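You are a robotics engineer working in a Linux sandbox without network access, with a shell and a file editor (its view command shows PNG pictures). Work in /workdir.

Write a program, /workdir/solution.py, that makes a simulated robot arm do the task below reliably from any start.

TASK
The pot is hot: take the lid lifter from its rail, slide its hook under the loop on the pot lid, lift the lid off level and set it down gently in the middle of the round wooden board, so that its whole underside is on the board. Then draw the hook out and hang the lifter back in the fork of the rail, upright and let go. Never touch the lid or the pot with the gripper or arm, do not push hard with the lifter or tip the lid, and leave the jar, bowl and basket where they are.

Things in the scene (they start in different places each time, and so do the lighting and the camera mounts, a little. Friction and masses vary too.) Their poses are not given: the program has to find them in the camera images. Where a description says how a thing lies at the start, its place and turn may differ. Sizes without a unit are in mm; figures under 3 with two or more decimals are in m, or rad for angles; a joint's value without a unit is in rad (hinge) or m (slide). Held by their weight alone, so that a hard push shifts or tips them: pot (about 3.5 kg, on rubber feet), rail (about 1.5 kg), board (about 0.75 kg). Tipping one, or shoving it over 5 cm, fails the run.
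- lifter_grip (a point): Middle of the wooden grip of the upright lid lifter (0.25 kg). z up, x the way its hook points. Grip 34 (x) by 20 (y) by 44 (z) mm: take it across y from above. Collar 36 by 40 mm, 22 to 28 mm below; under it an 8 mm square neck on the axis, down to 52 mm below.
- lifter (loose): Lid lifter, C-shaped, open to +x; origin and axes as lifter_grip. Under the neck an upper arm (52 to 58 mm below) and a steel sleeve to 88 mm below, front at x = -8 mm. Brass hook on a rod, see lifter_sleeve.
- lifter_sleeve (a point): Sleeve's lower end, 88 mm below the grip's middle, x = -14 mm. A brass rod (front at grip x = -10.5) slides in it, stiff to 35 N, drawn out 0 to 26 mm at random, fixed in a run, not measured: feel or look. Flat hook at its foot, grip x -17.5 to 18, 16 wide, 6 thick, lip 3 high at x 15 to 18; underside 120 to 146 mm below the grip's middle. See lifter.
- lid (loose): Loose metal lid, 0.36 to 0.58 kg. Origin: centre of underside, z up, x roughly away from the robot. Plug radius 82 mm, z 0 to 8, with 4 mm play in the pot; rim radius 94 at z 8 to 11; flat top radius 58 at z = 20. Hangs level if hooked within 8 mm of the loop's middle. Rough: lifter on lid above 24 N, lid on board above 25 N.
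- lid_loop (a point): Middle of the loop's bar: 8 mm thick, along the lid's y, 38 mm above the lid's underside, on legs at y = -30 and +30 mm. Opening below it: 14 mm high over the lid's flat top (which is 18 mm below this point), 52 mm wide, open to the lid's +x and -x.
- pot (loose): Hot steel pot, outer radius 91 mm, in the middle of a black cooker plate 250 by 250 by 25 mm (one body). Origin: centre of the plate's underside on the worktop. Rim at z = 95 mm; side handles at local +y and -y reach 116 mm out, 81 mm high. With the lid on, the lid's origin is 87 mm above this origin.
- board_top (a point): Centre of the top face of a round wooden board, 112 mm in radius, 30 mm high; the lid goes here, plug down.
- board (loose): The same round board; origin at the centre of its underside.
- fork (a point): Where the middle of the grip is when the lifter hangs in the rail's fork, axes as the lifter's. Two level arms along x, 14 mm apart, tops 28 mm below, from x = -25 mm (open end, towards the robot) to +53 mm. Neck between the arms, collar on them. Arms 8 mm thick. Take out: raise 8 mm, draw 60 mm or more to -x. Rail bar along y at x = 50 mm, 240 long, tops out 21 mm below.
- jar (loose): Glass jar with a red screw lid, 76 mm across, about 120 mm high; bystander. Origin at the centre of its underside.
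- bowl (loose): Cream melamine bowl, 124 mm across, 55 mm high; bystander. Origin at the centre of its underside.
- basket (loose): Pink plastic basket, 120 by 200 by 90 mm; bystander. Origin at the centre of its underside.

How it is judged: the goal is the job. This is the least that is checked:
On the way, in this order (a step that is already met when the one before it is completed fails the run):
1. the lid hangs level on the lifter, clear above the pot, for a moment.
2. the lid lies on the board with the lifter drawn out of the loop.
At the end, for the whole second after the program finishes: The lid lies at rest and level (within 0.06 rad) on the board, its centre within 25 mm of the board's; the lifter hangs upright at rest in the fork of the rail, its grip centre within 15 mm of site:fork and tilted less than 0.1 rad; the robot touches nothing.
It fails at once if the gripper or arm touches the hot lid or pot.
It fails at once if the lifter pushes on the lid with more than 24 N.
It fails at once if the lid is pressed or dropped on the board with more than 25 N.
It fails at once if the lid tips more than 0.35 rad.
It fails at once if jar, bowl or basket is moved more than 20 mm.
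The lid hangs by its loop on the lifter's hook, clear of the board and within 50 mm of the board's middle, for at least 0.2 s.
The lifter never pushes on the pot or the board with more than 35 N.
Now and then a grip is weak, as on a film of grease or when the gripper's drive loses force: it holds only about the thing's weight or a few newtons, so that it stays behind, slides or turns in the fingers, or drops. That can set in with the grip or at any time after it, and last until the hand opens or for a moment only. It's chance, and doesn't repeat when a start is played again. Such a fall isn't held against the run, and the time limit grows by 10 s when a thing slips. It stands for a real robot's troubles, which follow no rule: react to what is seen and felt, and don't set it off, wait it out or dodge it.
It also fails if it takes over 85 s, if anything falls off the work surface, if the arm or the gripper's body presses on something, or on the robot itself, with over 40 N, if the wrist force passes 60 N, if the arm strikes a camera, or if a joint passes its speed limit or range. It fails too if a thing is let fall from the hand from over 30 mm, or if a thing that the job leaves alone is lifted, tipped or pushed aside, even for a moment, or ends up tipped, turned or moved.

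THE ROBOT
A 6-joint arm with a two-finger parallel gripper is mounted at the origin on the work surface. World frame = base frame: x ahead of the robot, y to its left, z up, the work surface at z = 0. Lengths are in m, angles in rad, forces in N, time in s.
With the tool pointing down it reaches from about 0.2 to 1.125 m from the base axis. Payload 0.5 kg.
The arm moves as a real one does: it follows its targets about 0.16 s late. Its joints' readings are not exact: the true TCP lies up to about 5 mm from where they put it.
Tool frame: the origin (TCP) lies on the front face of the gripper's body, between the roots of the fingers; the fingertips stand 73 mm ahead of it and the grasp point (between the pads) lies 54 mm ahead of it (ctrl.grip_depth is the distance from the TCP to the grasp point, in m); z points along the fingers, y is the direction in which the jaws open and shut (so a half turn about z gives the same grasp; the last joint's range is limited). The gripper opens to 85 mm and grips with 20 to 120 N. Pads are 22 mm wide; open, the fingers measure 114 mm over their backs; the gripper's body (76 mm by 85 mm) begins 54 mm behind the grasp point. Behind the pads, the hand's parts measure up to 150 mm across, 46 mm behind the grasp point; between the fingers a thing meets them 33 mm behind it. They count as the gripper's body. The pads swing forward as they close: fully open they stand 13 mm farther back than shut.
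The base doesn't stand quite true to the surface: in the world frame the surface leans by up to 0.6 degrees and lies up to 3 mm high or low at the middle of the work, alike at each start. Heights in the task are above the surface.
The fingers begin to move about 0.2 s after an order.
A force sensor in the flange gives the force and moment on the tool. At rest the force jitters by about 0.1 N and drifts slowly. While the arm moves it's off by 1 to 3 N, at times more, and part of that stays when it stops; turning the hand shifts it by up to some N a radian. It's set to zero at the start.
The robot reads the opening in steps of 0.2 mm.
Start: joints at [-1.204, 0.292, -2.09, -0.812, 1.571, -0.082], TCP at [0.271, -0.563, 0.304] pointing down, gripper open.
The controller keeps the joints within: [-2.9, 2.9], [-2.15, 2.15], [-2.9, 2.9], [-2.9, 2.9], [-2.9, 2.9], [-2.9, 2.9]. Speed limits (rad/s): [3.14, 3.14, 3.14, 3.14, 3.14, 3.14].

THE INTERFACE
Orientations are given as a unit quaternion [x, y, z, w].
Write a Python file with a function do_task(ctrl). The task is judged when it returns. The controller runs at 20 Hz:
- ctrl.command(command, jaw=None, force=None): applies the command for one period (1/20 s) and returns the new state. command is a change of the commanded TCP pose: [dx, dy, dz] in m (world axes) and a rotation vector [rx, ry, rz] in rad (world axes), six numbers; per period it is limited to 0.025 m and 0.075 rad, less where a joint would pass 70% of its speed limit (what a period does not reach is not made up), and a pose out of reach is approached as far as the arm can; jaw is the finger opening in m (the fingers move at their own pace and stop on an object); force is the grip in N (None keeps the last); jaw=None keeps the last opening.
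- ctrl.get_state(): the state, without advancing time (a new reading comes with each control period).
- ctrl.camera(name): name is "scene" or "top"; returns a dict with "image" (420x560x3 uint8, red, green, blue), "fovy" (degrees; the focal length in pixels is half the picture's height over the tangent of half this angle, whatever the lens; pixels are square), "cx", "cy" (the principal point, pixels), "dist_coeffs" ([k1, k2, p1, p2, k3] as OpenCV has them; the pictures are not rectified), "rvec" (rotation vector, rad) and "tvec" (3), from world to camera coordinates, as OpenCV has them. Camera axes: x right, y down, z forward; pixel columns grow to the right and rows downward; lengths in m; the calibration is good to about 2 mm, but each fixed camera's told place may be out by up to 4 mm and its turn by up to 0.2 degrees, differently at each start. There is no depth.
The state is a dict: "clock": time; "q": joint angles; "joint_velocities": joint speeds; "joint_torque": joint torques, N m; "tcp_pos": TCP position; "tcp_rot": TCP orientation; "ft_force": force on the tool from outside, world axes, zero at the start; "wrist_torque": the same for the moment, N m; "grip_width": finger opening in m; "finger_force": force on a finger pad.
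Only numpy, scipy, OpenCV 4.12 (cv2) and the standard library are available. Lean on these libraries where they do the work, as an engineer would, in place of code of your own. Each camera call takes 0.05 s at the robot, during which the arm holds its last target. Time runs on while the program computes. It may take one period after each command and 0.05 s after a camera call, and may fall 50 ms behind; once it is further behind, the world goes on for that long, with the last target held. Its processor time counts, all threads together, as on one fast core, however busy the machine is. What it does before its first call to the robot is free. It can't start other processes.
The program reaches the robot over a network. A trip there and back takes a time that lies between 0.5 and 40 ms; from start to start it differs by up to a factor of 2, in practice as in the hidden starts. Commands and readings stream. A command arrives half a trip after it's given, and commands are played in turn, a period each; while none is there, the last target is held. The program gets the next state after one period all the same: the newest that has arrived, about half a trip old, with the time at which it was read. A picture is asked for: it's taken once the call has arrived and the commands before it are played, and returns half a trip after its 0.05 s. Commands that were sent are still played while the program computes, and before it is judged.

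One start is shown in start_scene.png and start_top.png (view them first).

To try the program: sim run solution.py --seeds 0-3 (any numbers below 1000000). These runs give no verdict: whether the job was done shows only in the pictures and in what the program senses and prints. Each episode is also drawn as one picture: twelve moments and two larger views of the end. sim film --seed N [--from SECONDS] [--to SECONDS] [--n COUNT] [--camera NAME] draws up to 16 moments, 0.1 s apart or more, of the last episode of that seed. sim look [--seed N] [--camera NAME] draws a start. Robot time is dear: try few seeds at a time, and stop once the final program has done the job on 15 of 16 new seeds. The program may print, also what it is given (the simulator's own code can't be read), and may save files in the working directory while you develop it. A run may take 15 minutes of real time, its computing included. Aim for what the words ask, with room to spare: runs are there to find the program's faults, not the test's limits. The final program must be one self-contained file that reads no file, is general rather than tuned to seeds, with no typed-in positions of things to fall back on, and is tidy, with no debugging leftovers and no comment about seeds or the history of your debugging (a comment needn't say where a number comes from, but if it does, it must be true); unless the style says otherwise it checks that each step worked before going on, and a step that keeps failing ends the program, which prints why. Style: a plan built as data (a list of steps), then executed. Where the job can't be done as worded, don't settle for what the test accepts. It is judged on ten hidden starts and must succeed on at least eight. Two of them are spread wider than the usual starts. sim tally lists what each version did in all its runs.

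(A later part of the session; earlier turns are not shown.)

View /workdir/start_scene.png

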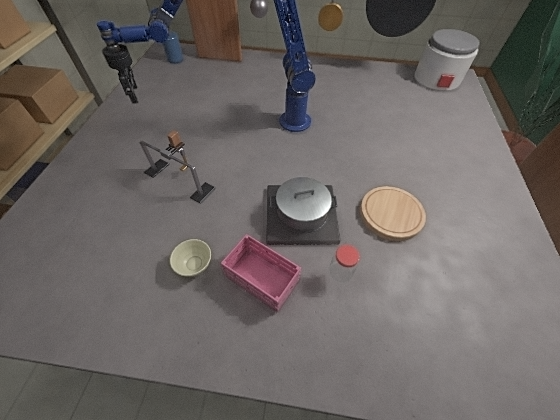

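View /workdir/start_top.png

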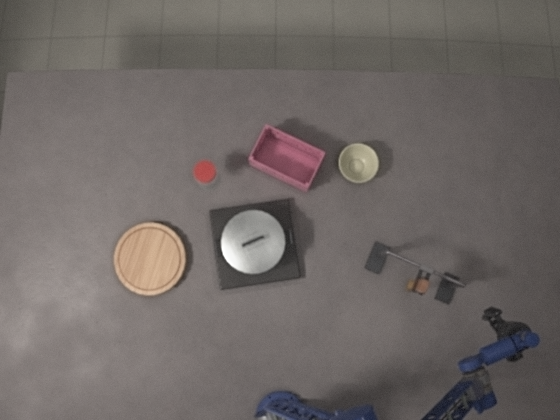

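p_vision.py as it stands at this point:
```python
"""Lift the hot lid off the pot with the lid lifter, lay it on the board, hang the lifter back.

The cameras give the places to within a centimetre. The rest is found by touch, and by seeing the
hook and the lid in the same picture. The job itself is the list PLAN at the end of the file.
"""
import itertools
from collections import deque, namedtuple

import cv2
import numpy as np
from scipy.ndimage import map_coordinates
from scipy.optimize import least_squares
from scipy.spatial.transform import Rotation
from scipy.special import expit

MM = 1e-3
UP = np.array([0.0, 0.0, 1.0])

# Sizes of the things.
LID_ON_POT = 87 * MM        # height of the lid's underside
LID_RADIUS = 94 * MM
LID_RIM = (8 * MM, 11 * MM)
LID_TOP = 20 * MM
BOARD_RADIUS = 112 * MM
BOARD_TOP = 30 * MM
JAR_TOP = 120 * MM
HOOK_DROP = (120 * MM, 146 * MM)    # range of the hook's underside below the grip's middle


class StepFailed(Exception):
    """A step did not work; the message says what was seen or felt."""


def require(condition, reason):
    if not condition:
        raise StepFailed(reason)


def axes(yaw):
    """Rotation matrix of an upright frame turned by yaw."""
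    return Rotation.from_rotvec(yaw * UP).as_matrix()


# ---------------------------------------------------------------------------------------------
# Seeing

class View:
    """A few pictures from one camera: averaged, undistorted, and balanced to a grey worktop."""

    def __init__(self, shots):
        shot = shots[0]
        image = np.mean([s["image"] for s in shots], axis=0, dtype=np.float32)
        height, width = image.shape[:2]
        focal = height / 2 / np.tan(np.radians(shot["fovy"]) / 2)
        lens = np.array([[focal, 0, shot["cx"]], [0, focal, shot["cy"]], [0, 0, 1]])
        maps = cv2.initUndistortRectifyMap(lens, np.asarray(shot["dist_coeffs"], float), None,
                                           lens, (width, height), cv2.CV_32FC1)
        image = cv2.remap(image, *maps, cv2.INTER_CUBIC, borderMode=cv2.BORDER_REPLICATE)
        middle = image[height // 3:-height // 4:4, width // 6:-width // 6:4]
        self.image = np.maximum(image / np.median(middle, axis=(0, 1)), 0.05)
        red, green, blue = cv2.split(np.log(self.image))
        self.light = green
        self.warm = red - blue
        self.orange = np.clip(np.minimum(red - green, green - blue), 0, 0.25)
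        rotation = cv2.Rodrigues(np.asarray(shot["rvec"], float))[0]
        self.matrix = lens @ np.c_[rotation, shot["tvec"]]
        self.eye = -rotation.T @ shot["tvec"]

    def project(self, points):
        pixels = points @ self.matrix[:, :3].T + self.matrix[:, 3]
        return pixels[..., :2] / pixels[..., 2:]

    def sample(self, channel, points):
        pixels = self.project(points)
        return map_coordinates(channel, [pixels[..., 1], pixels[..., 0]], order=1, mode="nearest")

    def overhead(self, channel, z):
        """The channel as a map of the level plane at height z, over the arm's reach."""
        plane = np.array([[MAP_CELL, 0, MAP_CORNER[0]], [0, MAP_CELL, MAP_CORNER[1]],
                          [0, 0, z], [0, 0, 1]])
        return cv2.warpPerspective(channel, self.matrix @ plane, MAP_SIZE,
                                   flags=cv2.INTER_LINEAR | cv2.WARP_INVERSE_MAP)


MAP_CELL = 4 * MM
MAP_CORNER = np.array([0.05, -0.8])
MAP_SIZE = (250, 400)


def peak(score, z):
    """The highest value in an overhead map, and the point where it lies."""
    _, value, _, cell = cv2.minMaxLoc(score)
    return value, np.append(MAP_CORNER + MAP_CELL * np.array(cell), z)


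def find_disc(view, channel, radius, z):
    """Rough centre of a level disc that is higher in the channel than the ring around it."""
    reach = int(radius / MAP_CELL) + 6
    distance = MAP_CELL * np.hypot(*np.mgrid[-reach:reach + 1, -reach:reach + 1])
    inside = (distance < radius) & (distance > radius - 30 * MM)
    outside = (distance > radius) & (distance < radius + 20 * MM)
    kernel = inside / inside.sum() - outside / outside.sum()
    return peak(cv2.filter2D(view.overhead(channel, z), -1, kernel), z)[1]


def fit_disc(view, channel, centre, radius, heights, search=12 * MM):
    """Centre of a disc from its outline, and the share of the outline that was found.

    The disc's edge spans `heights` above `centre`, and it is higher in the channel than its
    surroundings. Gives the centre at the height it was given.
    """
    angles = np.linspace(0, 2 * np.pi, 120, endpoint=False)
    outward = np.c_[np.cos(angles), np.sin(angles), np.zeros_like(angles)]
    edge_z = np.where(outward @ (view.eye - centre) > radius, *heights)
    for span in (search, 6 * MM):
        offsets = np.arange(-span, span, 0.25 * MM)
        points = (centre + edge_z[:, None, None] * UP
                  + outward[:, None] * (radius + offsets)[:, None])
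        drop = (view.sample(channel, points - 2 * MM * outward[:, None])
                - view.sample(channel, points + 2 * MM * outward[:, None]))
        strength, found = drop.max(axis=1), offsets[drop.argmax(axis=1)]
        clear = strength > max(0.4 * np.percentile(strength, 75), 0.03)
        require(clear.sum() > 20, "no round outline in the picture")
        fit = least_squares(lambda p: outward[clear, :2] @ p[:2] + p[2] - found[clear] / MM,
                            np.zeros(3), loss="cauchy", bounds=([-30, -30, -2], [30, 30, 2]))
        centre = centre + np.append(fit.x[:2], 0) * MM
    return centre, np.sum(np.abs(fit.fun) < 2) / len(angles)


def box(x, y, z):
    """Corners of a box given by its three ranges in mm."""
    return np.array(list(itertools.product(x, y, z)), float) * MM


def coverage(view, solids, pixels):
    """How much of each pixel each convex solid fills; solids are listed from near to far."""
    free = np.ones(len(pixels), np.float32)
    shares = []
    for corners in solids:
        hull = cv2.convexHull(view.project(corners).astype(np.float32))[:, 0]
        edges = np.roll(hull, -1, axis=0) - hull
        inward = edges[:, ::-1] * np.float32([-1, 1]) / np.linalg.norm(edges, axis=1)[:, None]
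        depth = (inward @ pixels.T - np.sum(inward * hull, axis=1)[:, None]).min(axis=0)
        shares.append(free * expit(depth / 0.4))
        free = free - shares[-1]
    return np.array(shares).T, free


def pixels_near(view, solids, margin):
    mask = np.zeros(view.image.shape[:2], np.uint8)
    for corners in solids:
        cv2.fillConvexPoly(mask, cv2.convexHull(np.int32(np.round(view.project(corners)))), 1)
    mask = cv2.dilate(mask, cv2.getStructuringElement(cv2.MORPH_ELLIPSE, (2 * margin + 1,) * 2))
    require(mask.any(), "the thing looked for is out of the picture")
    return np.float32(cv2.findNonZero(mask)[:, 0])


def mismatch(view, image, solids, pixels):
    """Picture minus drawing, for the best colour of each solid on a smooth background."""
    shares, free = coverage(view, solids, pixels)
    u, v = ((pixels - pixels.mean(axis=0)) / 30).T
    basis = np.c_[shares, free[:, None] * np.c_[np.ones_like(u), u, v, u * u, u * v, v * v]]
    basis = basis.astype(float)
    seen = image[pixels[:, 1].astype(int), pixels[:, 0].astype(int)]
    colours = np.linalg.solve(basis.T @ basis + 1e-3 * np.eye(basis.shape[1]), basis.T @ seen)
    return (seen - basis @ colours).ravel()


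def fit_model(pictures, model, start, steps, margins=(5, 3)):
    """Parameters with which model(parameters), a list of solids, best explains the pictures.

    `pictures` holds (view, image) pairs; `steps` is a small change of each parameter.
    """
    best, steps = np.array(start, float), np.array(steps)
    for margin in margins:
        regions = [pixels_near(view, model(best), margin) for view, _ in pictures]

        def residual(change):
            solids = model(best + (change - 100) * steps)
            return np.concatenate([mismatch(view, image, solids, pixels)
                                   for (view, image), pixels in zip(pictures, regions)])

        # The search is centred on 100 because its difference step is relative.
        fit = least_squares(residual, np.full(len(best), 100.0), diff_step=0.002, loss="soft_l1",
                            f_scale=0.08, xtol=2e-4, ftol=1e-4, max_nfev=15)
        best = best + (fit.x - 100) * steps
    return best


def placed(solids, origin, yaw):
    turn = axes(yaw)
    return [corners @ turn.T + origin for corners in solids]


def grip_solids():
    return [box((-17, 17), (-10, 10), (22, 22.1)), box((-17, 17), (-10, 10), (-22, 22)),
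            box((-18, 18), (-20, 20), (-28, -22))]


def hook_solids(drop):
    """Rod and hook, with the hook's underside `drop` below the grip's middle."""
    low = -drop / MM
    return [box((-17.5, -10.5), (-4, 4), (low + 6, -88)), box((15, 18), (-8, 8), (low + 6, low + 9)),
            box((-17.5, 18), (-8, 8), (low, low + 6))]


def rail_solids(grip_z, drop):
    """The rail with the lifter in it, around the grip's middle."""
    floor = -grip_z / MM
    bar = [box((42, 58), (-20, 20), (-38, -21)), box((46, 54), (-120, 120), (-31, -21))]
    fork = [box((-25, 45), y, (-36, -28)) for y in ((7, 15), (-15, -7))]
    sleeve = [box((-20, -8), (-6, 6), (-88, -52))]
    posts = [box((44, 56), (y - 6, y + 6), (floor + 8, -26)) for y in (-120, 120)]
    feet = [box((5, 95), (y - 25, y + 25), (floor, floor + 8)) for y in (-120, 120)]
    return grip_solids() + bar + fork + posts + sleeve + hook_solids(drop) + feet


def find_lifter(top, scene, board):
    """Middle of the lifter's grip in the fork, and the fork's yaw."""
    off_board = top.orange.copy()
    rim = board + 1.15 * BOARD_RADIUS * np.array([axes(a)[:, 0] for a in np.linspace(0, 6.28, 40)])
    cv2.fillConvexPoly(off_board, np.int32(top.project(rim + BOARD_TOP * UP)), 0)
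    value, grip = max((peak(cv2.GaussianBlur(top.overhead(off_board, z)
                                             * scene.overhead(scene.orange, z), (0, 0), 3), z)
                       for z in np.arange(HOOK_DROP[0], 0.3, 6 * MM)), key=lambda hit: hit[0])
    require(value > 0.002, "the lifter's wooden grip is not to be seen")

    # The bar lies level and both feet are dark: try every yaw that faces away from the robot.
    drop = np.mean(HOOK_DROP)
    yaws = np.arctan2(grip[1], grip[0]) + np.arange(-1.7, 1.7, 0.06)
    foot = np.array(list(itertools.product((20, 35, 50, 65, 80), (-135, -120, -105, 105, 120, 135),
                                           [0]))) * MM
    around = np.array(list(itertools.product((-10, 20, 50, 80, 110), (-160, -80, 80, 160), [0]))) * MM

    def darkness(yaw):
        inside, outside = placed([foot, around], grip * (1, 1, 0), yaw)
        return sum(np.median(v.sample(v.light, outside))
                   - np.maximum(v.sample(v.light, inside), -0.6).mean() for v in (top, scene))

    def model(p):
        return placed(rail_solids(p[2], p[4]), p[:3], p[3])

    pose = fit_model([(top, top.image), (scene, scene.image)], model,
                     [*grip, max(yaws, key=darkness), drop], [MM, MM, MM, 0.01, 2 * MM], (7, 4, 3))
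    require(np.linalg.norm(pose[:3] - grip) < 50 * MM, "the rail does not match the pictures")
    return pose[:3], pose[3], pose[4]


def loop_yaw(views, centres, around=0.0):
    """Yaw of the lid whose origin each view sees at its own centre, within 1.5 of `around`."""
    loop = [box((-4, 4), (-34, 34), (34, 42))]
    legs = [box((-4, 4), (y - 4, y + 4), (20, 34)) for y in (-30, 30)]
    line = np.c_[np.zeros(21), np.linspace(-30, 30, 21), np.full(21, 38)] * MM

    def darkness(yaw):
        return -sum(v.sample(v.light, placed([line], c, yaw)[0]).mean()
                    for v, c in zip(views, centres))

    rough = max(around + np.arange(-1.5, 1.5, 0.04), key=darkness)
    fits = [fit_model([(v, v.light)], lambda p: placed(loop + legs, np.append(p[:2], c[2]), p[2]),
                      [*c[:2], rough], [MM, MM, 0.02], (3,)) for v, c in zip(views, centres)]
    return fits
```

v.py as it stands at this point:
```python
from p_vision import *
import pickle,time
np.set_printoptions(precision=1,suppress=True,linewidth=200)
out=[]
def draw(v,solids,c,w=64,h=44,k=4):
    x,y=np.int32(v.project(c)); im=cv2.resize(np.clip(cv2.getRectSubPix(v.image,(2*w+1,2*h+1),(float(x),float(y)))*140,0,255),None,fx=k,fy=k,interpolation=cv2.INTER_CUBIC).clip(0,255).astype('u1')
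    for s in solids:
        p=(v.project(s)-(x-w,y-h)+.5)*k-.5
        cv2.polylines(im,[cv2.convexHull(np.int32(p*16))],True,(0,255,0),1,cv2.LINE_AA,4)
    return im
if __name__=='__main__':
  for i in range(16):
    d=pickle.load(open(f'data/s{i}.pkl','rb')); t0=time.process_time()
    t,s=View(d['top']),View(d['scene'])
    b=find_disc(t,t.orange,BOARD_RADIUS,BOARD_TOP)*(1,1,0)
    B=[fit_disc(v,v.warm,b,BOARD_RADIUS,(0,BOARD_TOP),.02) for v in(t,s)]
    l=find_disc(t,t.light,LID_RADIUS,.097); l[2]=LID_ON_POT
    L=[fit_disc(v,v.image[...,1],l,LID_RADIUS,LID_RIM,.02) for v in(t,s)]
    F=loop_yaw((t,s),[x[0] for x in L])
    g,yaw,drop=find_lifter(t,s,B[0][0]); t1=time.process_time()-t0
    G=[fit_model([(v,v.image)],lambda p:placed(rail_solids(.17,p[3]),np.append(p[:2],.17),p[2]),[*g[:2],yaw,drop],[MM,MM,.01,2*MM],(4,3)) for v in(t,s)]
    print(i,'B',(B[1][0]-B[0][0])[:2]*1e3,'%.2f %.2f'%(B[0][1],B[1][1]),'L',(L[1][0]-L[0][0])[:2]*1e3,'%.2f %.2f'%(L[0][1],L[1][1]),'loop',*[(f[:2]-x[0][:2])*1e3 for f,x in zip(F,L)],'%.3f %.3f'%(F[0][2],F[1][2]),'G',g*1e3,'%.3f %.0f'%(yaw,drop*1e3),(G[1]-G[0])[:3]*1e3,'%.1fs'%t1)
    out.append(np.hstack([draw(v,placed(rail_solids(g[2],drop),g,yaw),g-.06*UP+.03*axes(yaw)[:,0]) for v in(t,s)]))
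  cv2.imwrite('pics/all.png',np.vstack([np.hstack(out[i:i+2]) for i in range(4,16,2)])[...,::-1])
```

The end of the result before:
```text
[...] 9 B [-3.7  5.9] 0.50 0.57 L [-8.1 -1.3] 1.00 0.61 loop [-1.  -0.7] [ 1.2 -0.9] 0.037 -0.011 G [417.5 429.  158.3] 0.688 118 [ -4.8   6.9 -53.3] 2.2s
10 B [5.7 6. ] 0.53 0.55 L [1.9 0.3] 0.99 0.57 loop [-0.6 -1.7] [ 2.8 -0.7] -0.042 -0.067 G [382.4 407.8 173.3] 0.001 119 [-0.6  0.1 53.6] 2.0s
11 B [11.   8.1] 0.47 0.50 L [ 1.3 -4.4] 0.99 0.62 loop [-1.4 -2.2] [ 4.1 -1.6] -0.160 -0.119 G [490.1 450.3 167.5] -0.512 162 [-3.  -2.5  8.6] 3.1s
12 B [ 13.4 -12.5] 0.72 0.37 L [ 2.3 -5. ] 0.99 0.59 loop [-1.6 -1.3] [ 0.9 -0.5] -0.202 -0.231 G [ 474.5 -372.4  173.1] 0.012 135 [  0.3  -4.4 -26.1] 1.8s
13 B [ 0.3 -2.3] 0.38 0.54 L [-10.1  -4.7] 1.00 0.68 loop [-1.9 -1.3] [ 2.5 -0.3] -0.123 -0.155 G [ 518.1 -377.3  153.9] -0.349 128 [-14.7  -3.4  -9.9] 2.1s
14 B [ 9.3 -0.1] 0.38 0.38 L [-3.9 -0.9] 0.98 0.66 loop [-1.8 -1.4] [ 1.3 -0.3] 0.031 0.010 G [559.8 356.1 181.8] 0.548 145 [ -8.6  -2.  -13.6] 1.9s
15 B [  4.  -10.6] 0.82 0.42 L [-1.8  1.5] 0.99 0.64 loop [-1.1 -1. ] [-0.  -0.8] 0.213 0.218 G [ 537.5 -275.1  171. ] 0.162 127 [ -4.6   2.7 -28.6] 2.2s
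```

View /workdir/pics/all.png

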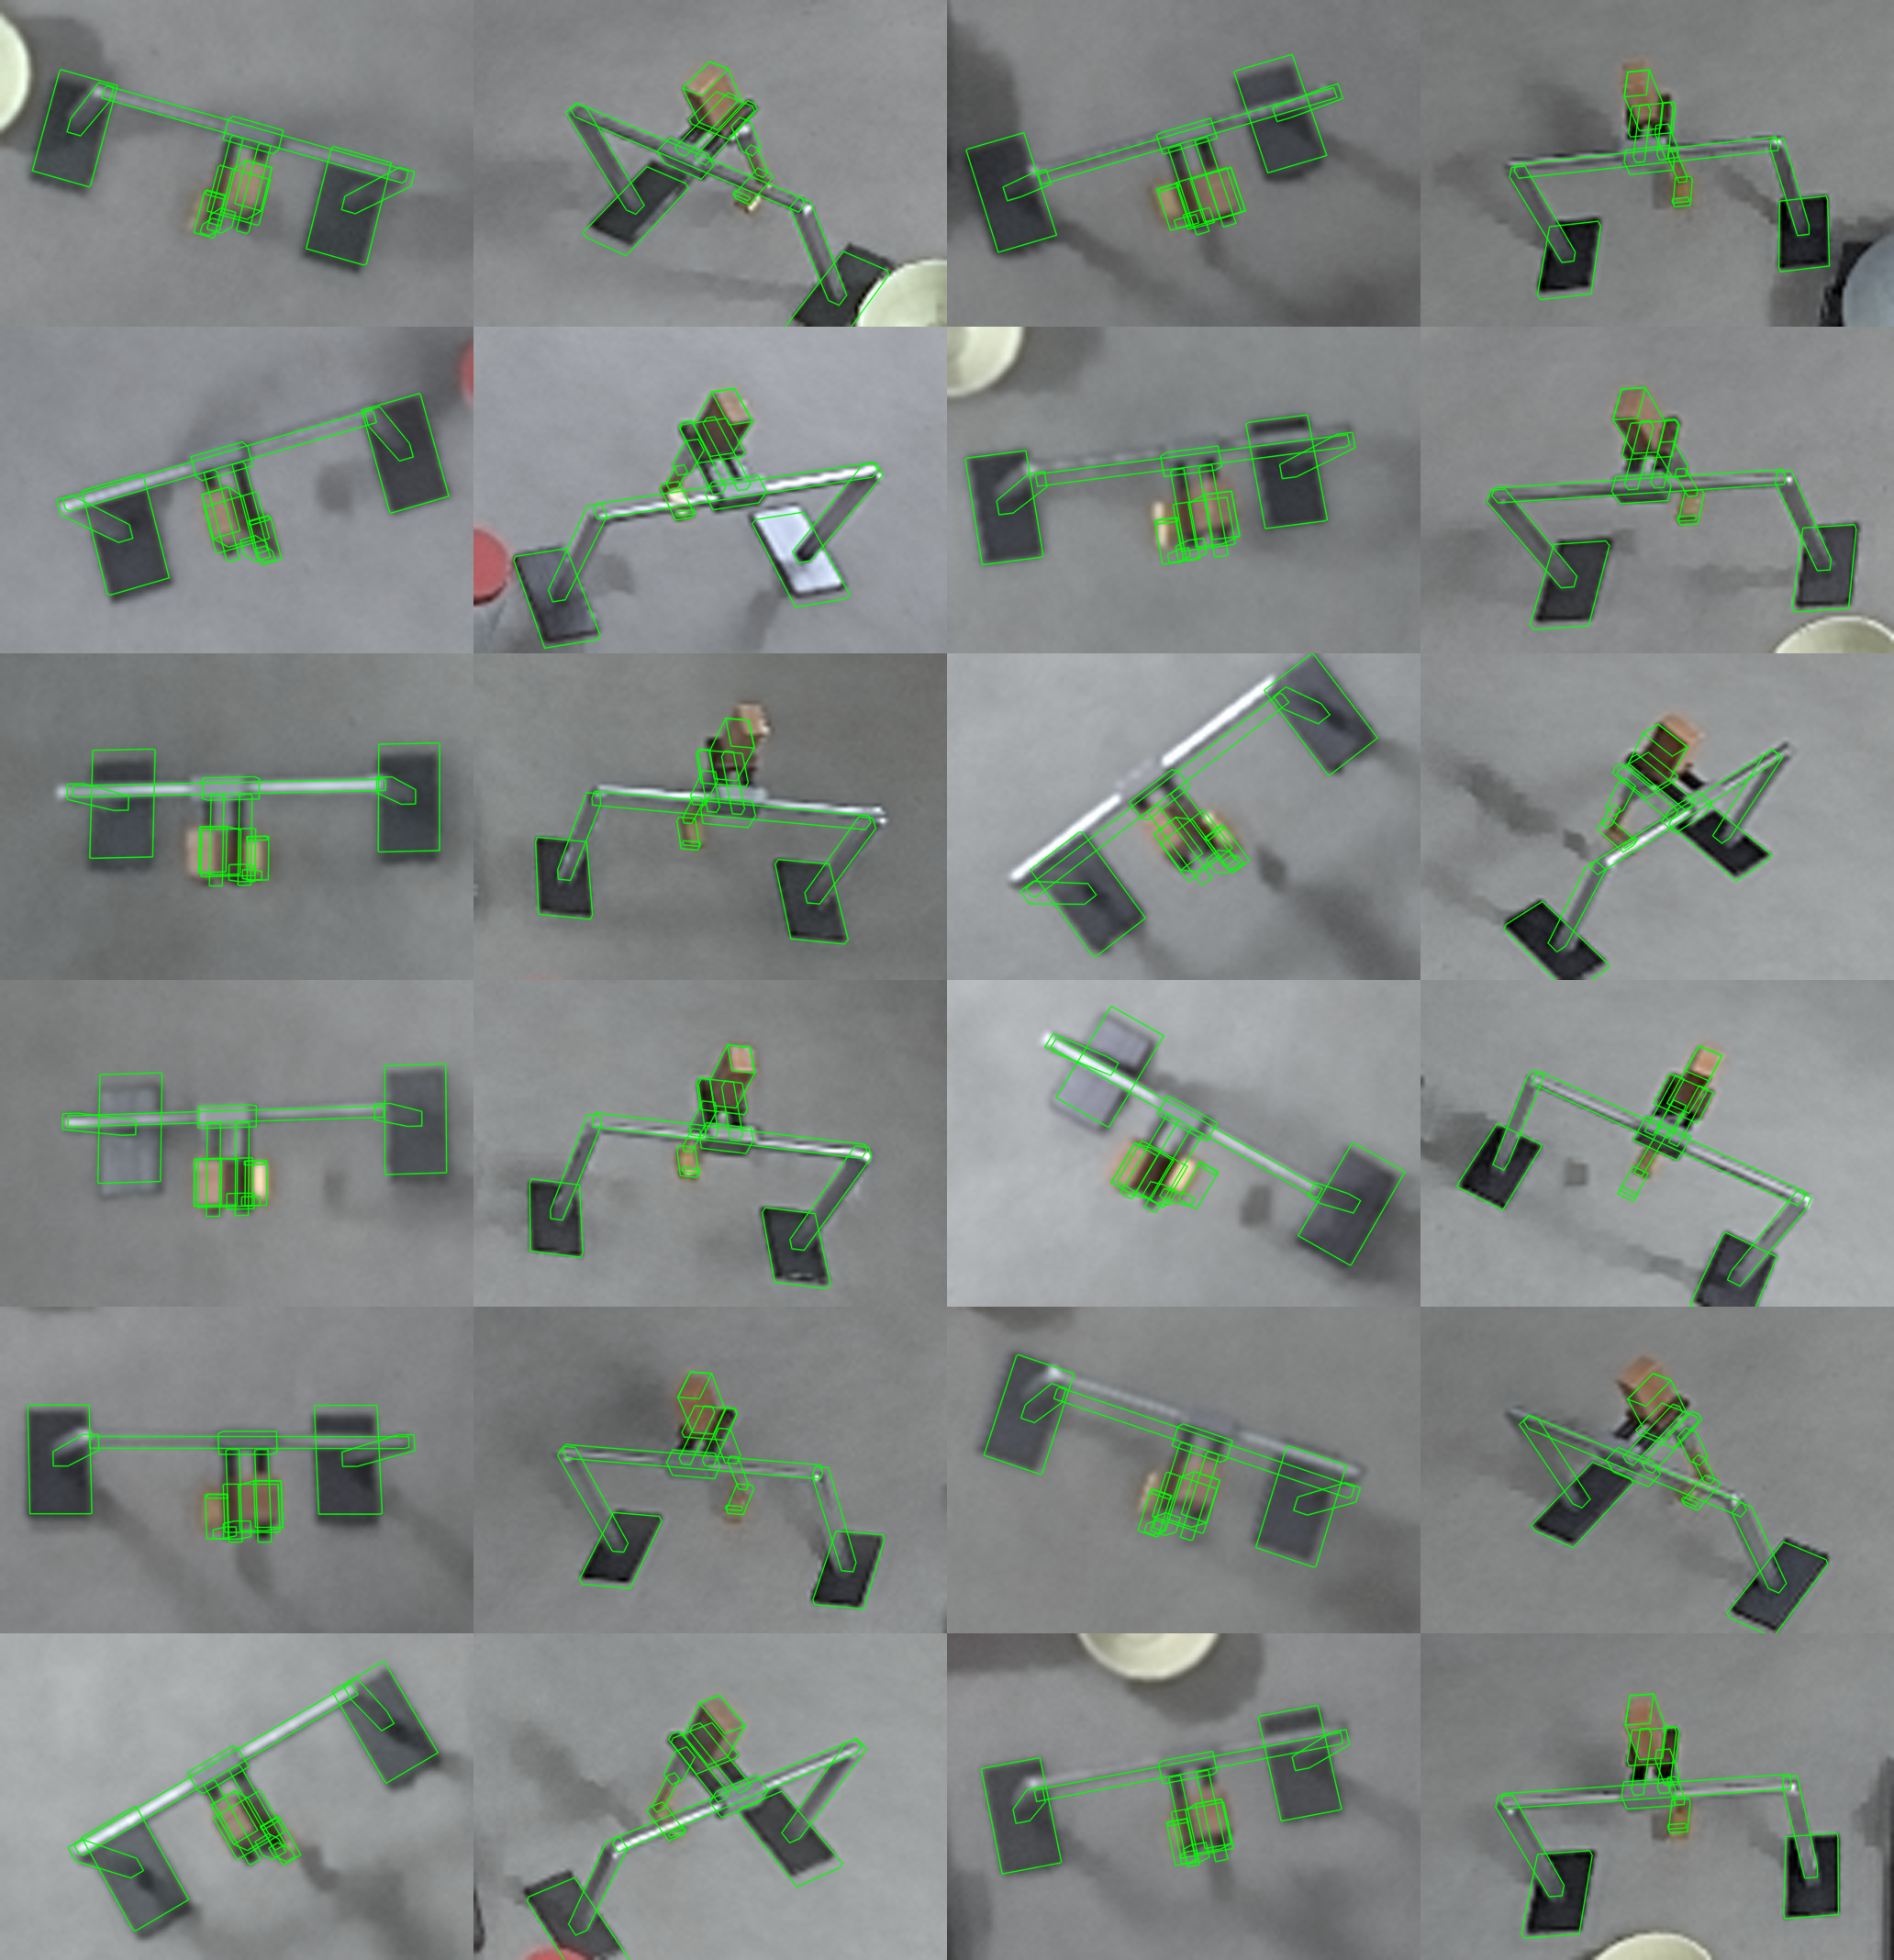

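```bash
cd /workdir; cat > v2.py <<'E'
from v import *
import p_vision as P
out=[];Z=[]
for i in range(16):
    d=pickle.load(open(f'data/s{i}.pkl','rb'))
    t,s=View(d['top']),View(d['scene'])
    b=find_disc(t,t.orange,BOARD_RADIUS,BOARD_TOP)*(1,1,0)
    g,yaw,drop=find_lifter(t,s,b)
    R=[];ims=[]
    for v in (t,s):
        im=np.dstack([v.image[...,1],3*(v.image[...,0]-v.image[...,2])])
        model=lambda p:placed(rail_solids(p[2],p[4]),p[:3],p[3])
        px=pixels_near(v,model([*g,yaw,drop]),7)
        cost=lambda p:np.sum(np.sqrt(1+(mismatch(v,im,model(p),px)/.08)**2))
        c=sorted(([g[0]+dx,g[1]+dy,z,yaw,.133] for dx in np.arange(-.012,.013,.004) for dy in np.arange(-.012,.013,.004) for z in(.16,.17,.18,.19)),key=cost)
        p=min((fit_model([(v,im)],model,x,[MM,MM,MM,.01,2*MM],(4,3)) for x in c[:3]),key=cost)
        R.append(p); ims.append(draw(v,model(p),g-.06*UP+.03*axes(yaw)[:,0]))
    print(i,R[0]*1e3,R[1]*1e3); out.append(np.hstack(ims)); Z.append((R[0][2],R[1][2]))
print(np.median(Z,0)*1e3)
cv2.imwrite('pics/all.png',np.vstack([np.hstack(out[i:i+2]) for i in range(4,16,2)])[...,::-1])
E
export OMP_NUM_THREADS=1 OPENBLAS_NUM_THREADS=1; python3 v2.py
```

View /workdir/pics/all.png

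```text
0 [ 538.1 -454.   179.9  -72.7  144.6] [ 534.5 -459.3  173.5  -41.   148. ]
1 [ 581.8 -342.   183.2   16.   134.3] [ 584.4 -349.6  172.8   24.3  125.6]
2 [ 525.3 -345.5  195.6 -275.4  149.2] [ 516.  -351.4  171.  -223.   134. ]
3 [ 600.  -373.3  184.9 -189.7  156.8] [ 593.7 -374.9  167.7 -177.3  146.5]
4 [ 602.6 -363.6  186.7 -316.3  154. ] [ 597.5 -371.6  174.  -296.3  145.9]
5 [ 479.3 -409.   176.2  265.9  142.8] [ 475.  -416.6  172.2  264.4  144.2]
6 [579.3 379.2 194.4 327.1 123.8] [576.3 385.7 170.1 321.4 121.4]
7 [ 581.4 -420.9  175.5  137.4  133.7] [ 571.3 -421.8  170.8  157.9  123.8]
8 [428.5 400.1 192.5  45.9 145.8] [434.  403.3 171.4  30.4 137.6]
9 [426.5 433.5 189.2 677.9 147.9] [419.6 435.3 176.6 675.  139.6]
10 [382.1 405.1 184.1  12.2 130. ] [383.2 408.3 172.8  -0.3 122.4]
11 [ 492.1  451.8  181.3 -511.1  125.5] [ 488.7  451.5  168.7 -512.4  126.2]
12 [ 477.  -369.5  176.6   -9.8  144.2] [ 476.  -376.6  172.4   13.4  145.1]
13 [ 527.8 -373.5  188.9 -334.9  156.7] [ 517.  -380.   175.4 -339.   141.4]
14 [556.5 352.5 203.1 550.3 160.6] [556.  358.  174.4 554.3 141. ]
15 [ 544.9 -274.3  179.3  151.5  148.4] [ 538.  -275.1  169.7  168.   133.3]
[184.5 172.3]
```

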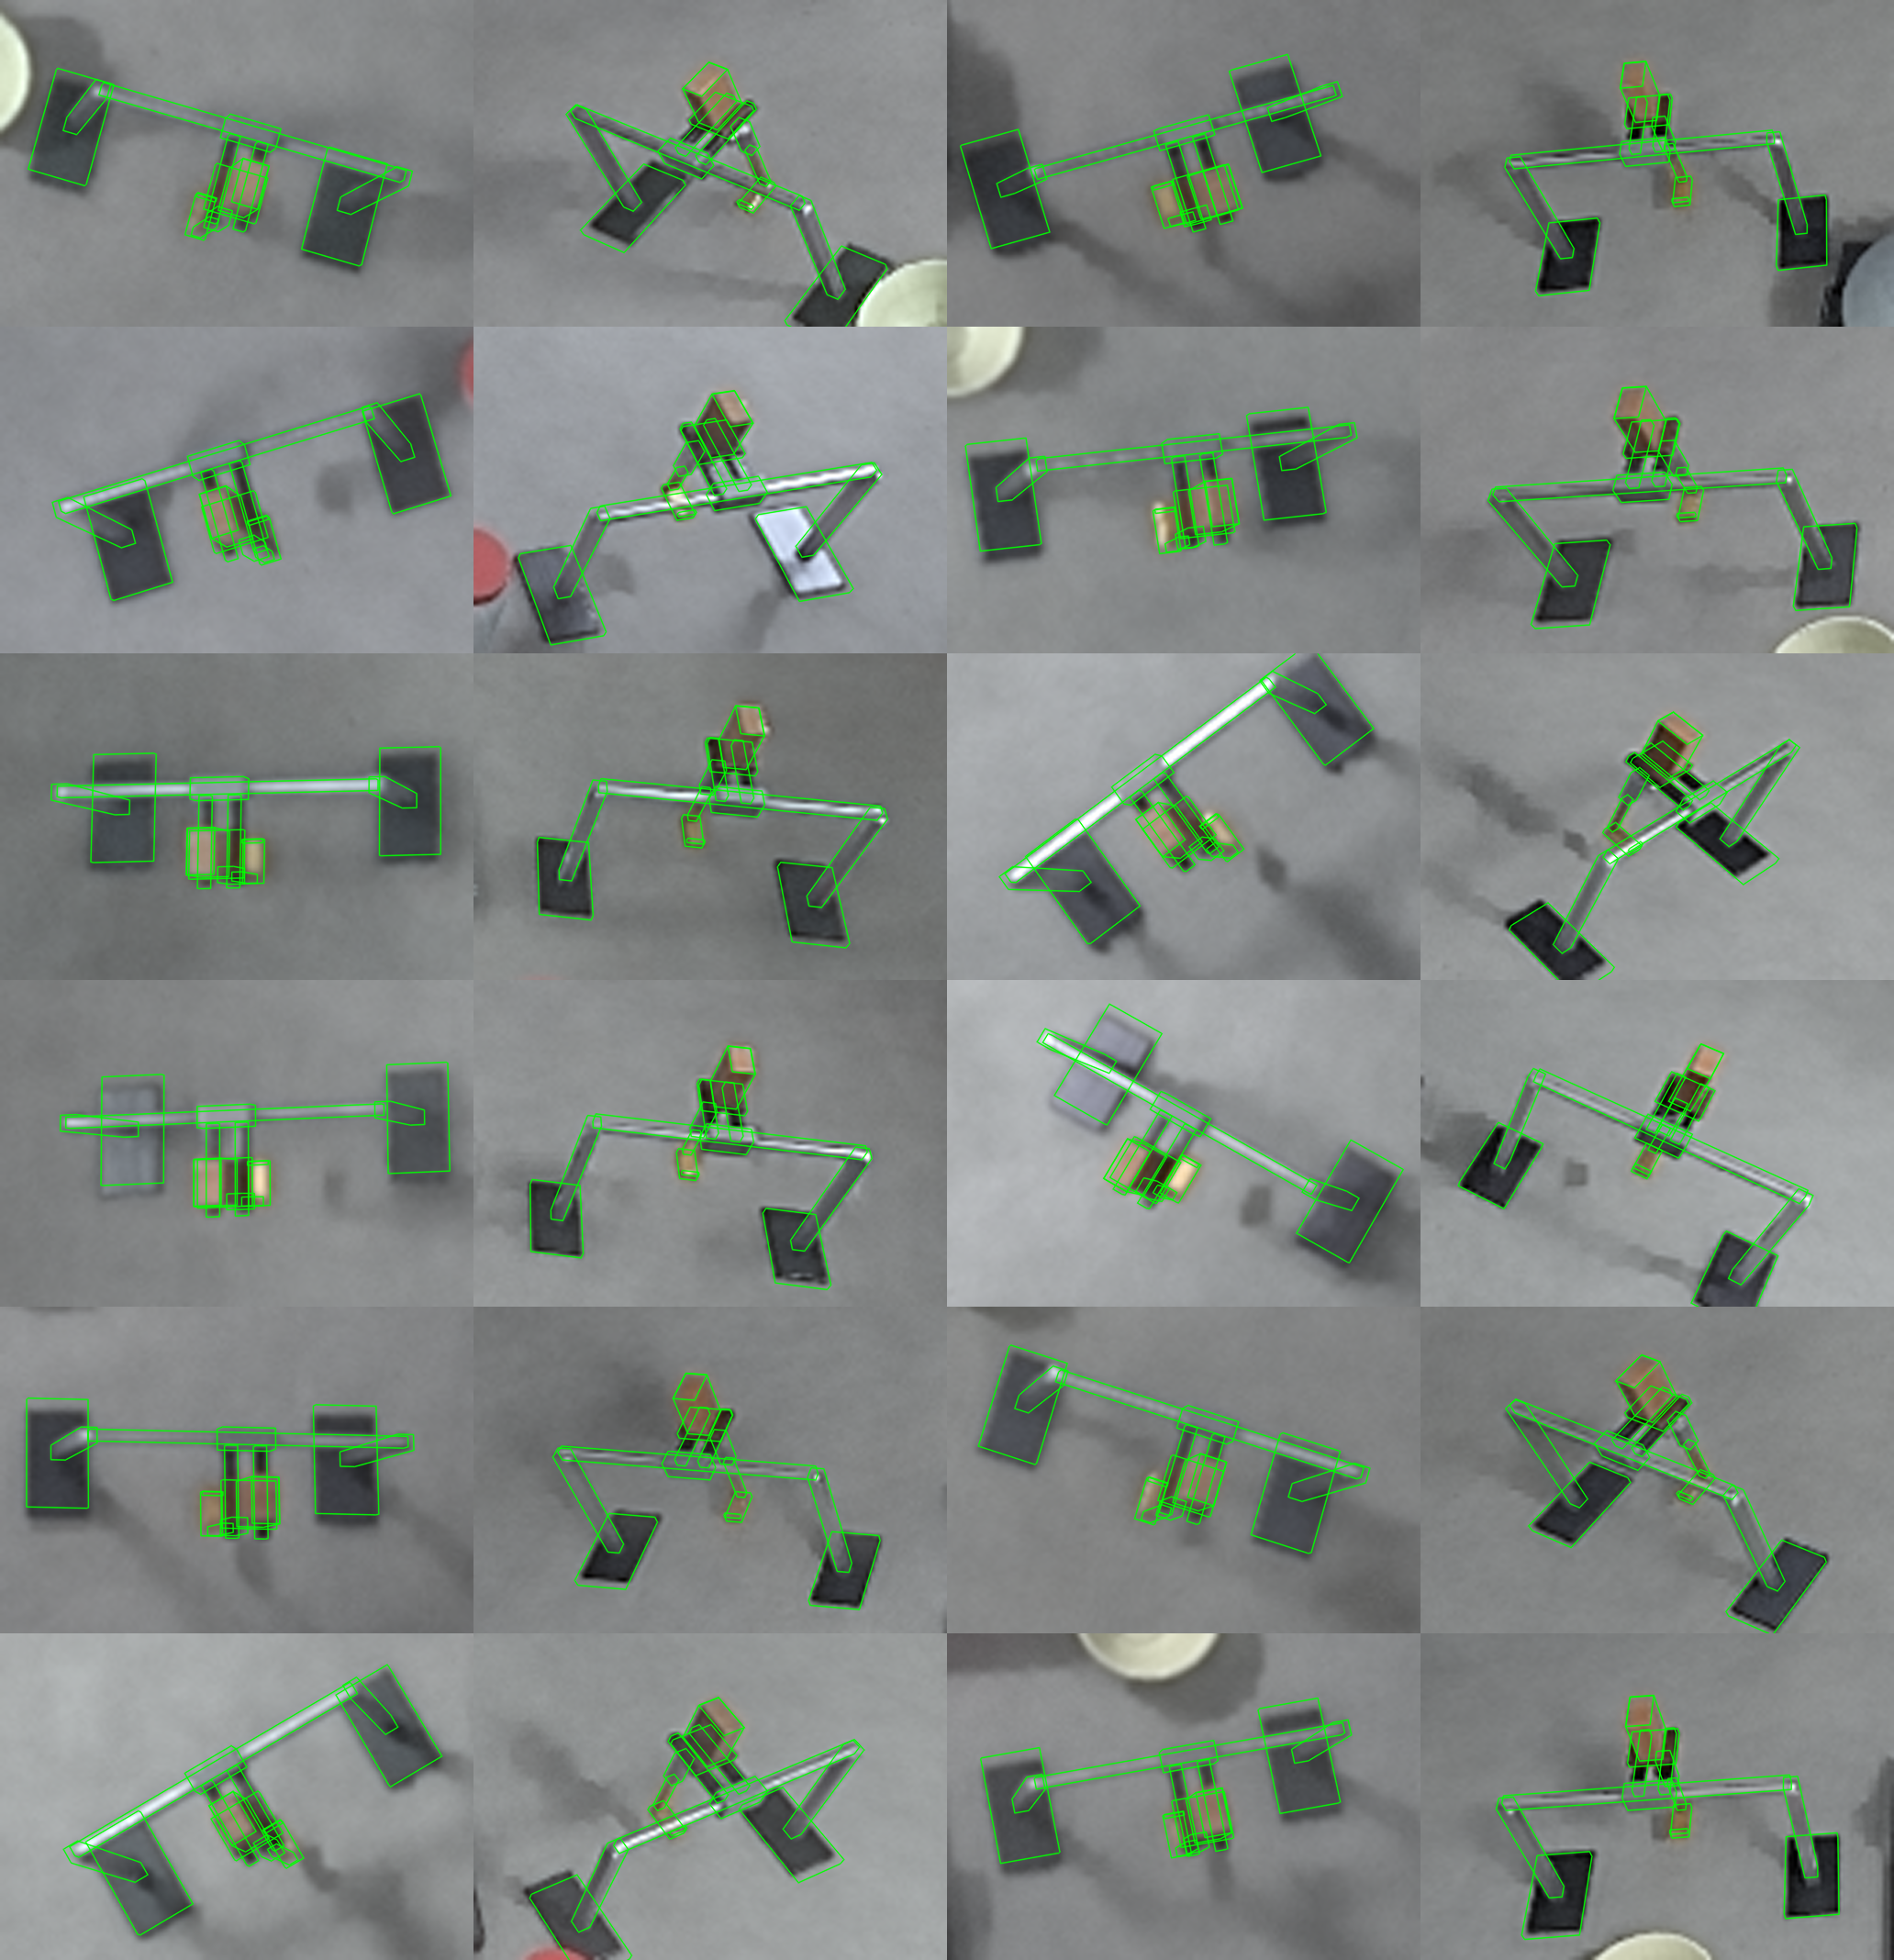

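```bash
cd /workdir; cat > v3.py <<'E'
from v import *
from multiprocessing import Pool
def solids(D,drop):
    z,fx0,fx1,fw,ft,fy,br,bw,bx0,bx1,bz,aw,pr=D
    fl=-z
    bar=[box((bx0,bx1),(-bw,bw),(bz,-21)),box((50-br,50+br),(-123,123),(-21-2*br,-21))]
    fork=[box((-25,45),y,(-36,-28)) for y in((7,aw),(-aw,-7))]
    sleeve=[box((-20,-8),(-6,6),(-88,-52))]
    posts=[box((50-pr,50+pr),(y-pr,y+pr),(fl+ft,-26)) for y in(-fy,fy)]
    feet=[box((fx0,fx1),(y-fw,y+fw),(fl,fl+ft)) for y in(-fy,fy)]
    return grip_solids()+bar+fork+posts+sleeve+hook_solids(drop)+feet
D0=[172,0,90,25,8,120,4,20,42,58,-38,15,6]
def job(i):
    d=pickle.load(open(f'data/s{i}.pkl','rb'))
    t,s=View(d['top']),View(d['scene'])
    b=find_disc(t,t.orange,BOARD_RADIUS,BOARD_TOP)*(1,1,0)
    g,yaw,drop=find_lifter(t,s,b);R=[]
    for v in (t,s):
        im=np.dstack([v.image[...,1],2*(v.image[...,0]-v.image[...,2])])
        model=lambda p:placed(solids(D0,p[3]),[*p[:2],.172],p[2])
        px=pixels_near(v,model([*g[:2],yaw,drop]),7)
        cost=lambda p:np.sum(np.sqrt(1+(mismatch(v,im,model(p),px)/.08)**2))
        c=min(([g[0]+dx,g[1]+dy,yaw,.133] for dx in np.arange(-.012,.013,.004) for dy in np.arange(-.012,.013,.004)),key=cost)
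        p=fit_model([(v,im)],model,c,[MM,MM,.01,2*MM],(4,3))
        q=fit_model([(v,im)],lambda p:placed(solids(p[4:],p[3]),[*p[:2],p[4]*MM],p[2]),[*p,*D0],[MM,MM,.01,2*MM]+[1]*13,(4,3))
        R.append(np.r_[p*1e3,q[4:]])
    return R
R=np.array(Pool(4).map(job,range(16)))
for r in R: print(r[0,:4],r[1,:4]-r[0,:4],r[:,4])
print(np.median(R[:,:,4:],0));print(R[:,:,4:].std(0))
E
export OMP_NUM_THREADS=1 OPENBLAS_NUM_THREADS=1; python3 v3.py
```

```text
[ 538.6 -455.7  -64.1  142.7] [-3.1 -3.1 15.3  2.6] [169.1 178.1]
[ 583.3 -343.6   22.4  129.9] [ 2.1 -5.5 -1.9 -6.6] [179.7 178.7]
[ 527.9 -349.6 -262.8  144. ] [-10.   -1.1  20.5 -10.7] [172.6 175.6]
[ 601.2 -375.3 -182.8  152.6] [-3.7  2.9  1.  -7.2] [172.8 174. ]
[ 604.6 -366.2 -308.9  148.6] [-6.9 -5.6  9.7 -5.1] [177.5 178.3]
[ 479.6 -409.9  269.2  142.4] [-1.8 -5.3 -6.9 -0.6] [183.6 177.3]
[583.4 382.4 322.9 110. ] [-4.5  2.3  1.9 10.2] [179.1 171.3]
[ 581.3 -421.9  148.6  133.4] [ -7.3   1.7   0.3 -10.8] [167.1 175.9]
[430.1 403.3  44.7 136.9] [ 6.1 -0.9 -7.8 -0.8] [182.8 178.5]
[428.2 437.6 678.  142.5] [-10.   -2.   -6.3  -5.9] [171.  177.2]
[382.5 407.6   7.5 125.2] [ 3.1 -0.2 -1.1 -5.7] [162.6 180.2]
[ 492.6  453.5 -513.3  121.6] [ 0.  -4.5  3.1  2.6] [141.6 182. ]
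[ 476.7 -370.5    1.   143.5] [ 0.9 -5.2  3.3 -0.7] [171.5 176.7]
[ 529.9 -377.  -332.3  152.6] [-12.1  -3.9  -4.6 -15.4] [175.4 178.1]
[561.5 358.3 547.1 158. ] [ -6.   -0.3  -0.7 -18.7] [173.8 177.4]
[ 545.2 -275.2  157.5  146.5] [ -4.    1.6   2.5 -14.8] [168.  176.8]
[[172.7  -6.3  85.3  25.1   1.  120.4   3.6  23.9  42.8  56.1 -26.   15.7   4.8]
 [177.4  -3.8  83.8  24.5   7.7 120.    4.3  19.7  39.1  57.4 -39.8  15.    5.3]]
[[ 9.6  3.1  2.4  2.9 36.8  1.2  1.1  9.6 10.1 89.7 42.6  1.6  1.1]
 [ 2.3  2.   6.2  1.2  4.1  0.9  1.6  2.8  6.3  6.5  8.6  0.5  0.3]]
```

```bash
cd /workdir; python3 - <<'E'
s=open('p_vision.py').read()
a=s.index('def rail_solids')
s=s[:a]+'''def rail_solids(drop):
    """The rail with the lifter in it, around the grip's middle."""
    floor = -FORK_HEIGHT / MM
    bar = [box((41, 57), (-20, 20), (-39, -21)), box((46, 54), (-123, 123), (-29, -21))]
    fork = [box((-25, 45), y, (-36, -28)) for y in ((7, 15), (-15, -7))]
    sleeve = [box((-20, -8), (-6, 6), (-88, -52))]
    posts = [box((45, 55), (y - 5, y + 5), (floor + 8, -26)) for y in (-120, 120)]
    feet = [box((-5, 85), (y - 25, y + 25), (floor, floor + 8)) for y in (-120, 120)]
    return grip_solids() + bar + fork + posts + sleeve + hook_solids(drop) + feet


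def find_board(top, scene):
    """Centre of the board's underside as each camera sees it."""
    rough = find_disc(top, np.minimum(top.orange, 0.1), BOARD_RADIUS, BOARD_TOP) * (1, 1, 0)
    fits = [fit_disc(v, np.clip(v.warm, 0, 0.25), rough, BOARD_RADIUS, (0, BOARD_TOP), 20 * MM)
            for v in (top, scene)]
    require(fits[0][1] > 0.4, "the board is not to be seen")
    return [centre for centre, _ in fits]


def find_lid(top, scene):
    """Origin of the lid on the pot as each camera sees it, and the lid's yaw."""
    rough = find_disc(top, top.light, LID_RADIUS, LID_ON_POT + LID_RIM[1]) - LID_RIM[1] * UP
    fits = [fit_disc(v, v.image[..., 1], rough, LID_RADIUS, LID_RIM, 20 * MM) for v in (top, scene)]
    require(fits[0][1] > 0.6, "the lid is not to be seen")
    centres = [centre for centre, _ in fits]
    loops = [fit_loop(v, c, np.arctan2(c[1], c[0])) for v, c in zip((top, scene), centres)]
    return centres, np.average([yaw for _, yaw in loops], weights=(2, 1))


def fit_loop(view, origin, around):
    """Origin and yaw of the lid from its loop; the yaw lies within 1.4 of `around`."""
    solids = [box((-4, 4), (-34, 34), (34, 42))]
    solids += [box((-4, 4), (y - 4, y + 4), (20, 34)) for y in (-30, 30)]
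    pixels = pixels_near(view, [box((-30, 30), (-30, 30), (20, 42)) + origin], 2)

    def model(p):
        return placed(solids, np.append(p[:2], origin[2]), p[2])

    guesses = [[*origin[:2], yaw] for yaw in around + np.arange(-1.4, 1.4, 0.1)]
    pose = fit_model(view, view.light, model, best_guess(view, view.light, model, guesses, pixels),
                     [MM, MM, 0.02], (3,))
    return np.append(pose[:2], origin[2]), pose[2]


def find_lifter(top, scene, board):
    """The grip's middle as each camera sees it in the fork, the fork's yaw, and the hook's drop."""
    orange = top.overhead(top.orange, FORK_HEIGHT) * scene.overhead(scene.orange, FORK_HEIGHT)
    blind = top.eye + (board - top.eye) * (1 - FORK_HEIGHT / top.eye[2])
    cv2.circle(orange, np.int32((blind[:2] - MAP_CORNER) / MAP_CELL),
               int(1.1 * BOARD_RADIUS / MAP_CELL), 0, -1)
    value, grip = peak(cv2.GaussianBlur(orange, (0, 0), 3), FORK_HEIGHT)
    require(value > 0.002, "the lifter's wooden grip is not to be seen")

    def model(p):
        return placed(rail_solids(p[3]), np.append(p[:2], FORK_HEIGHT), p[2])

    def turned(yaws):
        return [[*grip[:2], yaw, np.mean(HOOK_DROP)] for yaw in yaws]

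    # The fork opens towards the robot: try every yaw that allows, in both pictures at once.
    guesses = turned(np.arctan2(grip[1], grip[0]) + np.arange(-1.7, 1.7, 0.08))
    solids = [solid for guess in guesses for solid in model(guess)]
    costs = sum(guess_costs(v, v.tinted, model, guesses, pixels_near(v, solids, 2)[::3])
                for v in (top, scene))
    rough = np.array(guesses[np.argmin(costs)])

    poses = []
    for view in (top, scene):
        shifts = np.arange(-15, 16, 5) * MM
        guesses = [rough + (dx, dy, 0, 0) for dx in shifts for dy in shifts]
        start = best_guess(view, view.tinted, model, guesses, pixels_near(view, model(rough), 7))
        start = fit_model(view, view.tinted, model, start, [MM, MM, 0.01, 2 * MM], (5,))
        guesses = [np.append(start[:3], drop) for drop in np.linspace(*HOOK_DROP, 7)]
        start = best_guess(view, view.tinted, model, guesses, pixels_near(view, model(start), 5))
        poses.append(fit_model(view, view.tinted, model, start, [MM, MM, 0.01, 2 * MM], (3,)))
    require(np.linalg.norm(poses[0][:2] - poses[1][:2]) < 25 * MM
            and abs(poses[0][2] - poses[1][2]) < 0.1, "the cameras disagree about the rail")
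    return ([np.append(p[:2], FORK_HEIGHT) for p in poses], np.mean([p[2] for p in poses]),
            np.clip(poses[1][3], *HOOK_DROP))
'''
a=s.index('def fit_model');b=s.index('def placed')
s=s[:a]+'''def guess_costs(view, image, model, guesses, pixels):
    return np.array([np.hypot(mismatch(view, image, model(guess), pixels), 0.08).sum()
                     for guess in guesses])


def best_guess(view, image, model, guesses, pixels):
    return guesses[np.argmin(guess_costs(view, image, model, guesses, pixels))]


def fit_model(view, image, model, start, steps, margins):
    """Parameters with which model(parameters), a list of solids, best explains the image.

    `steps` holds a small change of each parameter. There is one round for each of `margins`,
    which says how many pixels around the model are looked at.
    """
    best, steps = np.array(start, float), np.array(steps)
    for margin in margins:
        pixels = pixels_near(view, model(best), margin)
        # The search is centred on 100 because its difference step is relative.
        fit = least_squares(lambda p: mismatch(view, image, model(best + (p - 100) * steps), pixels),
                            np.full(len(best), 100.0), diff_step=0.002, loss="soft_l1",
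                            f_scale=0.08, xtol=2e-4, ftol=1e-4, max_nfev=15)
        best = best + (fit.x - 100) * steps
    return best


'''+s[b:]
s=s.replace('''        self.warm = red - blue
''','''        self.warm = red - blue
        self.tinted = np.dstack([self.image[..., 1], 2 * (self.image[..., 0] - self.image[..., 2])])
''').replace('JAR_TOP = 120 * MM\n','JAR_TOP = 120 * MM\nFORK_HEIGHT = 177 * MM      # of the hanging grip\'s middle; measured in pictures of the rail\n')
open('p_vision.py','w').write(s)
E
python3 - <<'E'
s=open('/workdir/v.py').read()
s=s[:s.index("if __name__")]+'''if __name__=='__main__':
  import sys
  for i in range(int(sys.argv[1]),int(sys.argv[2])):
    d=pickle.load(open(f'data/s{i}.pkl','rb')); t0=time.process_time()
    t,s=View(d['top']),View(d['scene'])
    B=find_board(t,s); L,ly=find_lid(t,s); G,yaw,drop=find_lifter(t,s,B[0]); t1=time.process_time()-t0
    print(i,'B',(B[1]-B[0])[:2]*1e3,'L',(L[1]-L[0])[:2]*1e3,'%.3f'%ly,'G',(G[1]-G[0])[:2]*1e3,G[0]*1e3,'%.3f %.0f'%(yaw,drop*1e3),'%.1fs'%t1)
    out.append(np.hstack([draw(v,placed(rail_solids(drop),g,yaw),g-.06*UP+.03*axes(yaw)[:,0]) for v,g in zip((t,s),G)]))
'''
open('/workdir/v.py','w').write(s)
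E
export OMP_NUM_THREADS=1 OPENBLAS_NUM_THREADS=1; python3 v.py 0 16
```

```text
0 B [-6.   0.9] L [-3.3 -1.1] -0.108 G [ 0.3 -1.4] [ 538.9 -455.3  177. ] -0.059 146 1.9s
1 B [ 9.  -5.1] L [ 4.4 -5. ] 0.006 G [ 6.4 -4.1] [ 582.8 -343.2  177. ] 0.021 126 1.6s
2 B [-8.9 -0.9] L [-7.9  0.5] 0.049 G [-6.4  0.6] [ 528.3 -349.3  177. ] -0.256 134 1.6s
3 B [-3.   4.1] L [-1.2  3.3] -0.094 G [-1.2  4.6] [ 602.5 -375.1  177. ] -0.188 146 1.8s
4 B [-8.7  1.8] L [-7.4 -0.5] 0.061 G [-3.8 -4.5] [ 604.7 -365.7  177. ] -0.309 146 1.8s
5 B [-1.4 -0.7] L [-1.7 -3. ] 0.301 G [ 1.7 -4.1] [ 480.3 -408.8  177. ] 0.260 142 2.0s
6 B [-7.2 -0.9] L [-5.  -1.7] -0.403 G [-1.7  0.5] [584.9 382.2 177. ] 0.336 120 2.1s
7 B [-2.8  2.9] L [-4.9  3.6] 0.206 G [-4.9  3. ] [ 582.5 -421.   177. ] 0.142 124 1.7s
8 B [5.4 5.7] L [4.2 0.8] 0.237 G [10.5 -1. ] [430.  402.3 177. ] 0.043 138 1.7s
9 B [-4.9  2.1] L [-8.1 -1.3] 0.021 G [-7. -1.] [427.7 436.2 177. ] 0.680 140 2.2s
10 B [4.7 2. ] L [1.9 0.3] -0.050 G [ 7.  -0.4] [383.  406.5 177. ] 0.016 120 2.2s
11 B [7.6 1.1] L [ 1.3 -4.4] -0.146 G [ 4.2 -5.4] [492.6 451.9 177. ] -0.509 124 2.1s
12 B [ 1.4 -6.7] L [ 2.3 -5. ] -0.212 G [ 3.5 -4.3] [ 478.  -369.7  177. ] -0.007 144 2.4s
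13 B [-6.4 -4.4] L [-10.1  -4.7] -0.136 G [-9.3 -3.3] [ 530.3 -376.4  177. ] -0.346 139 1.9s
14 B [-0.7  4.2] L [-3.9 -0.8] 0.024 G [-2.3 -0.1] [560.8 357.2 177. ] 0.552 141 2.6s
15 B [0.2 1.3] L [-1.8  1.5] 0.215 G [-0.8  2.7] [ 546.  -274.5  177. ] 0.153 132 2.0s
```

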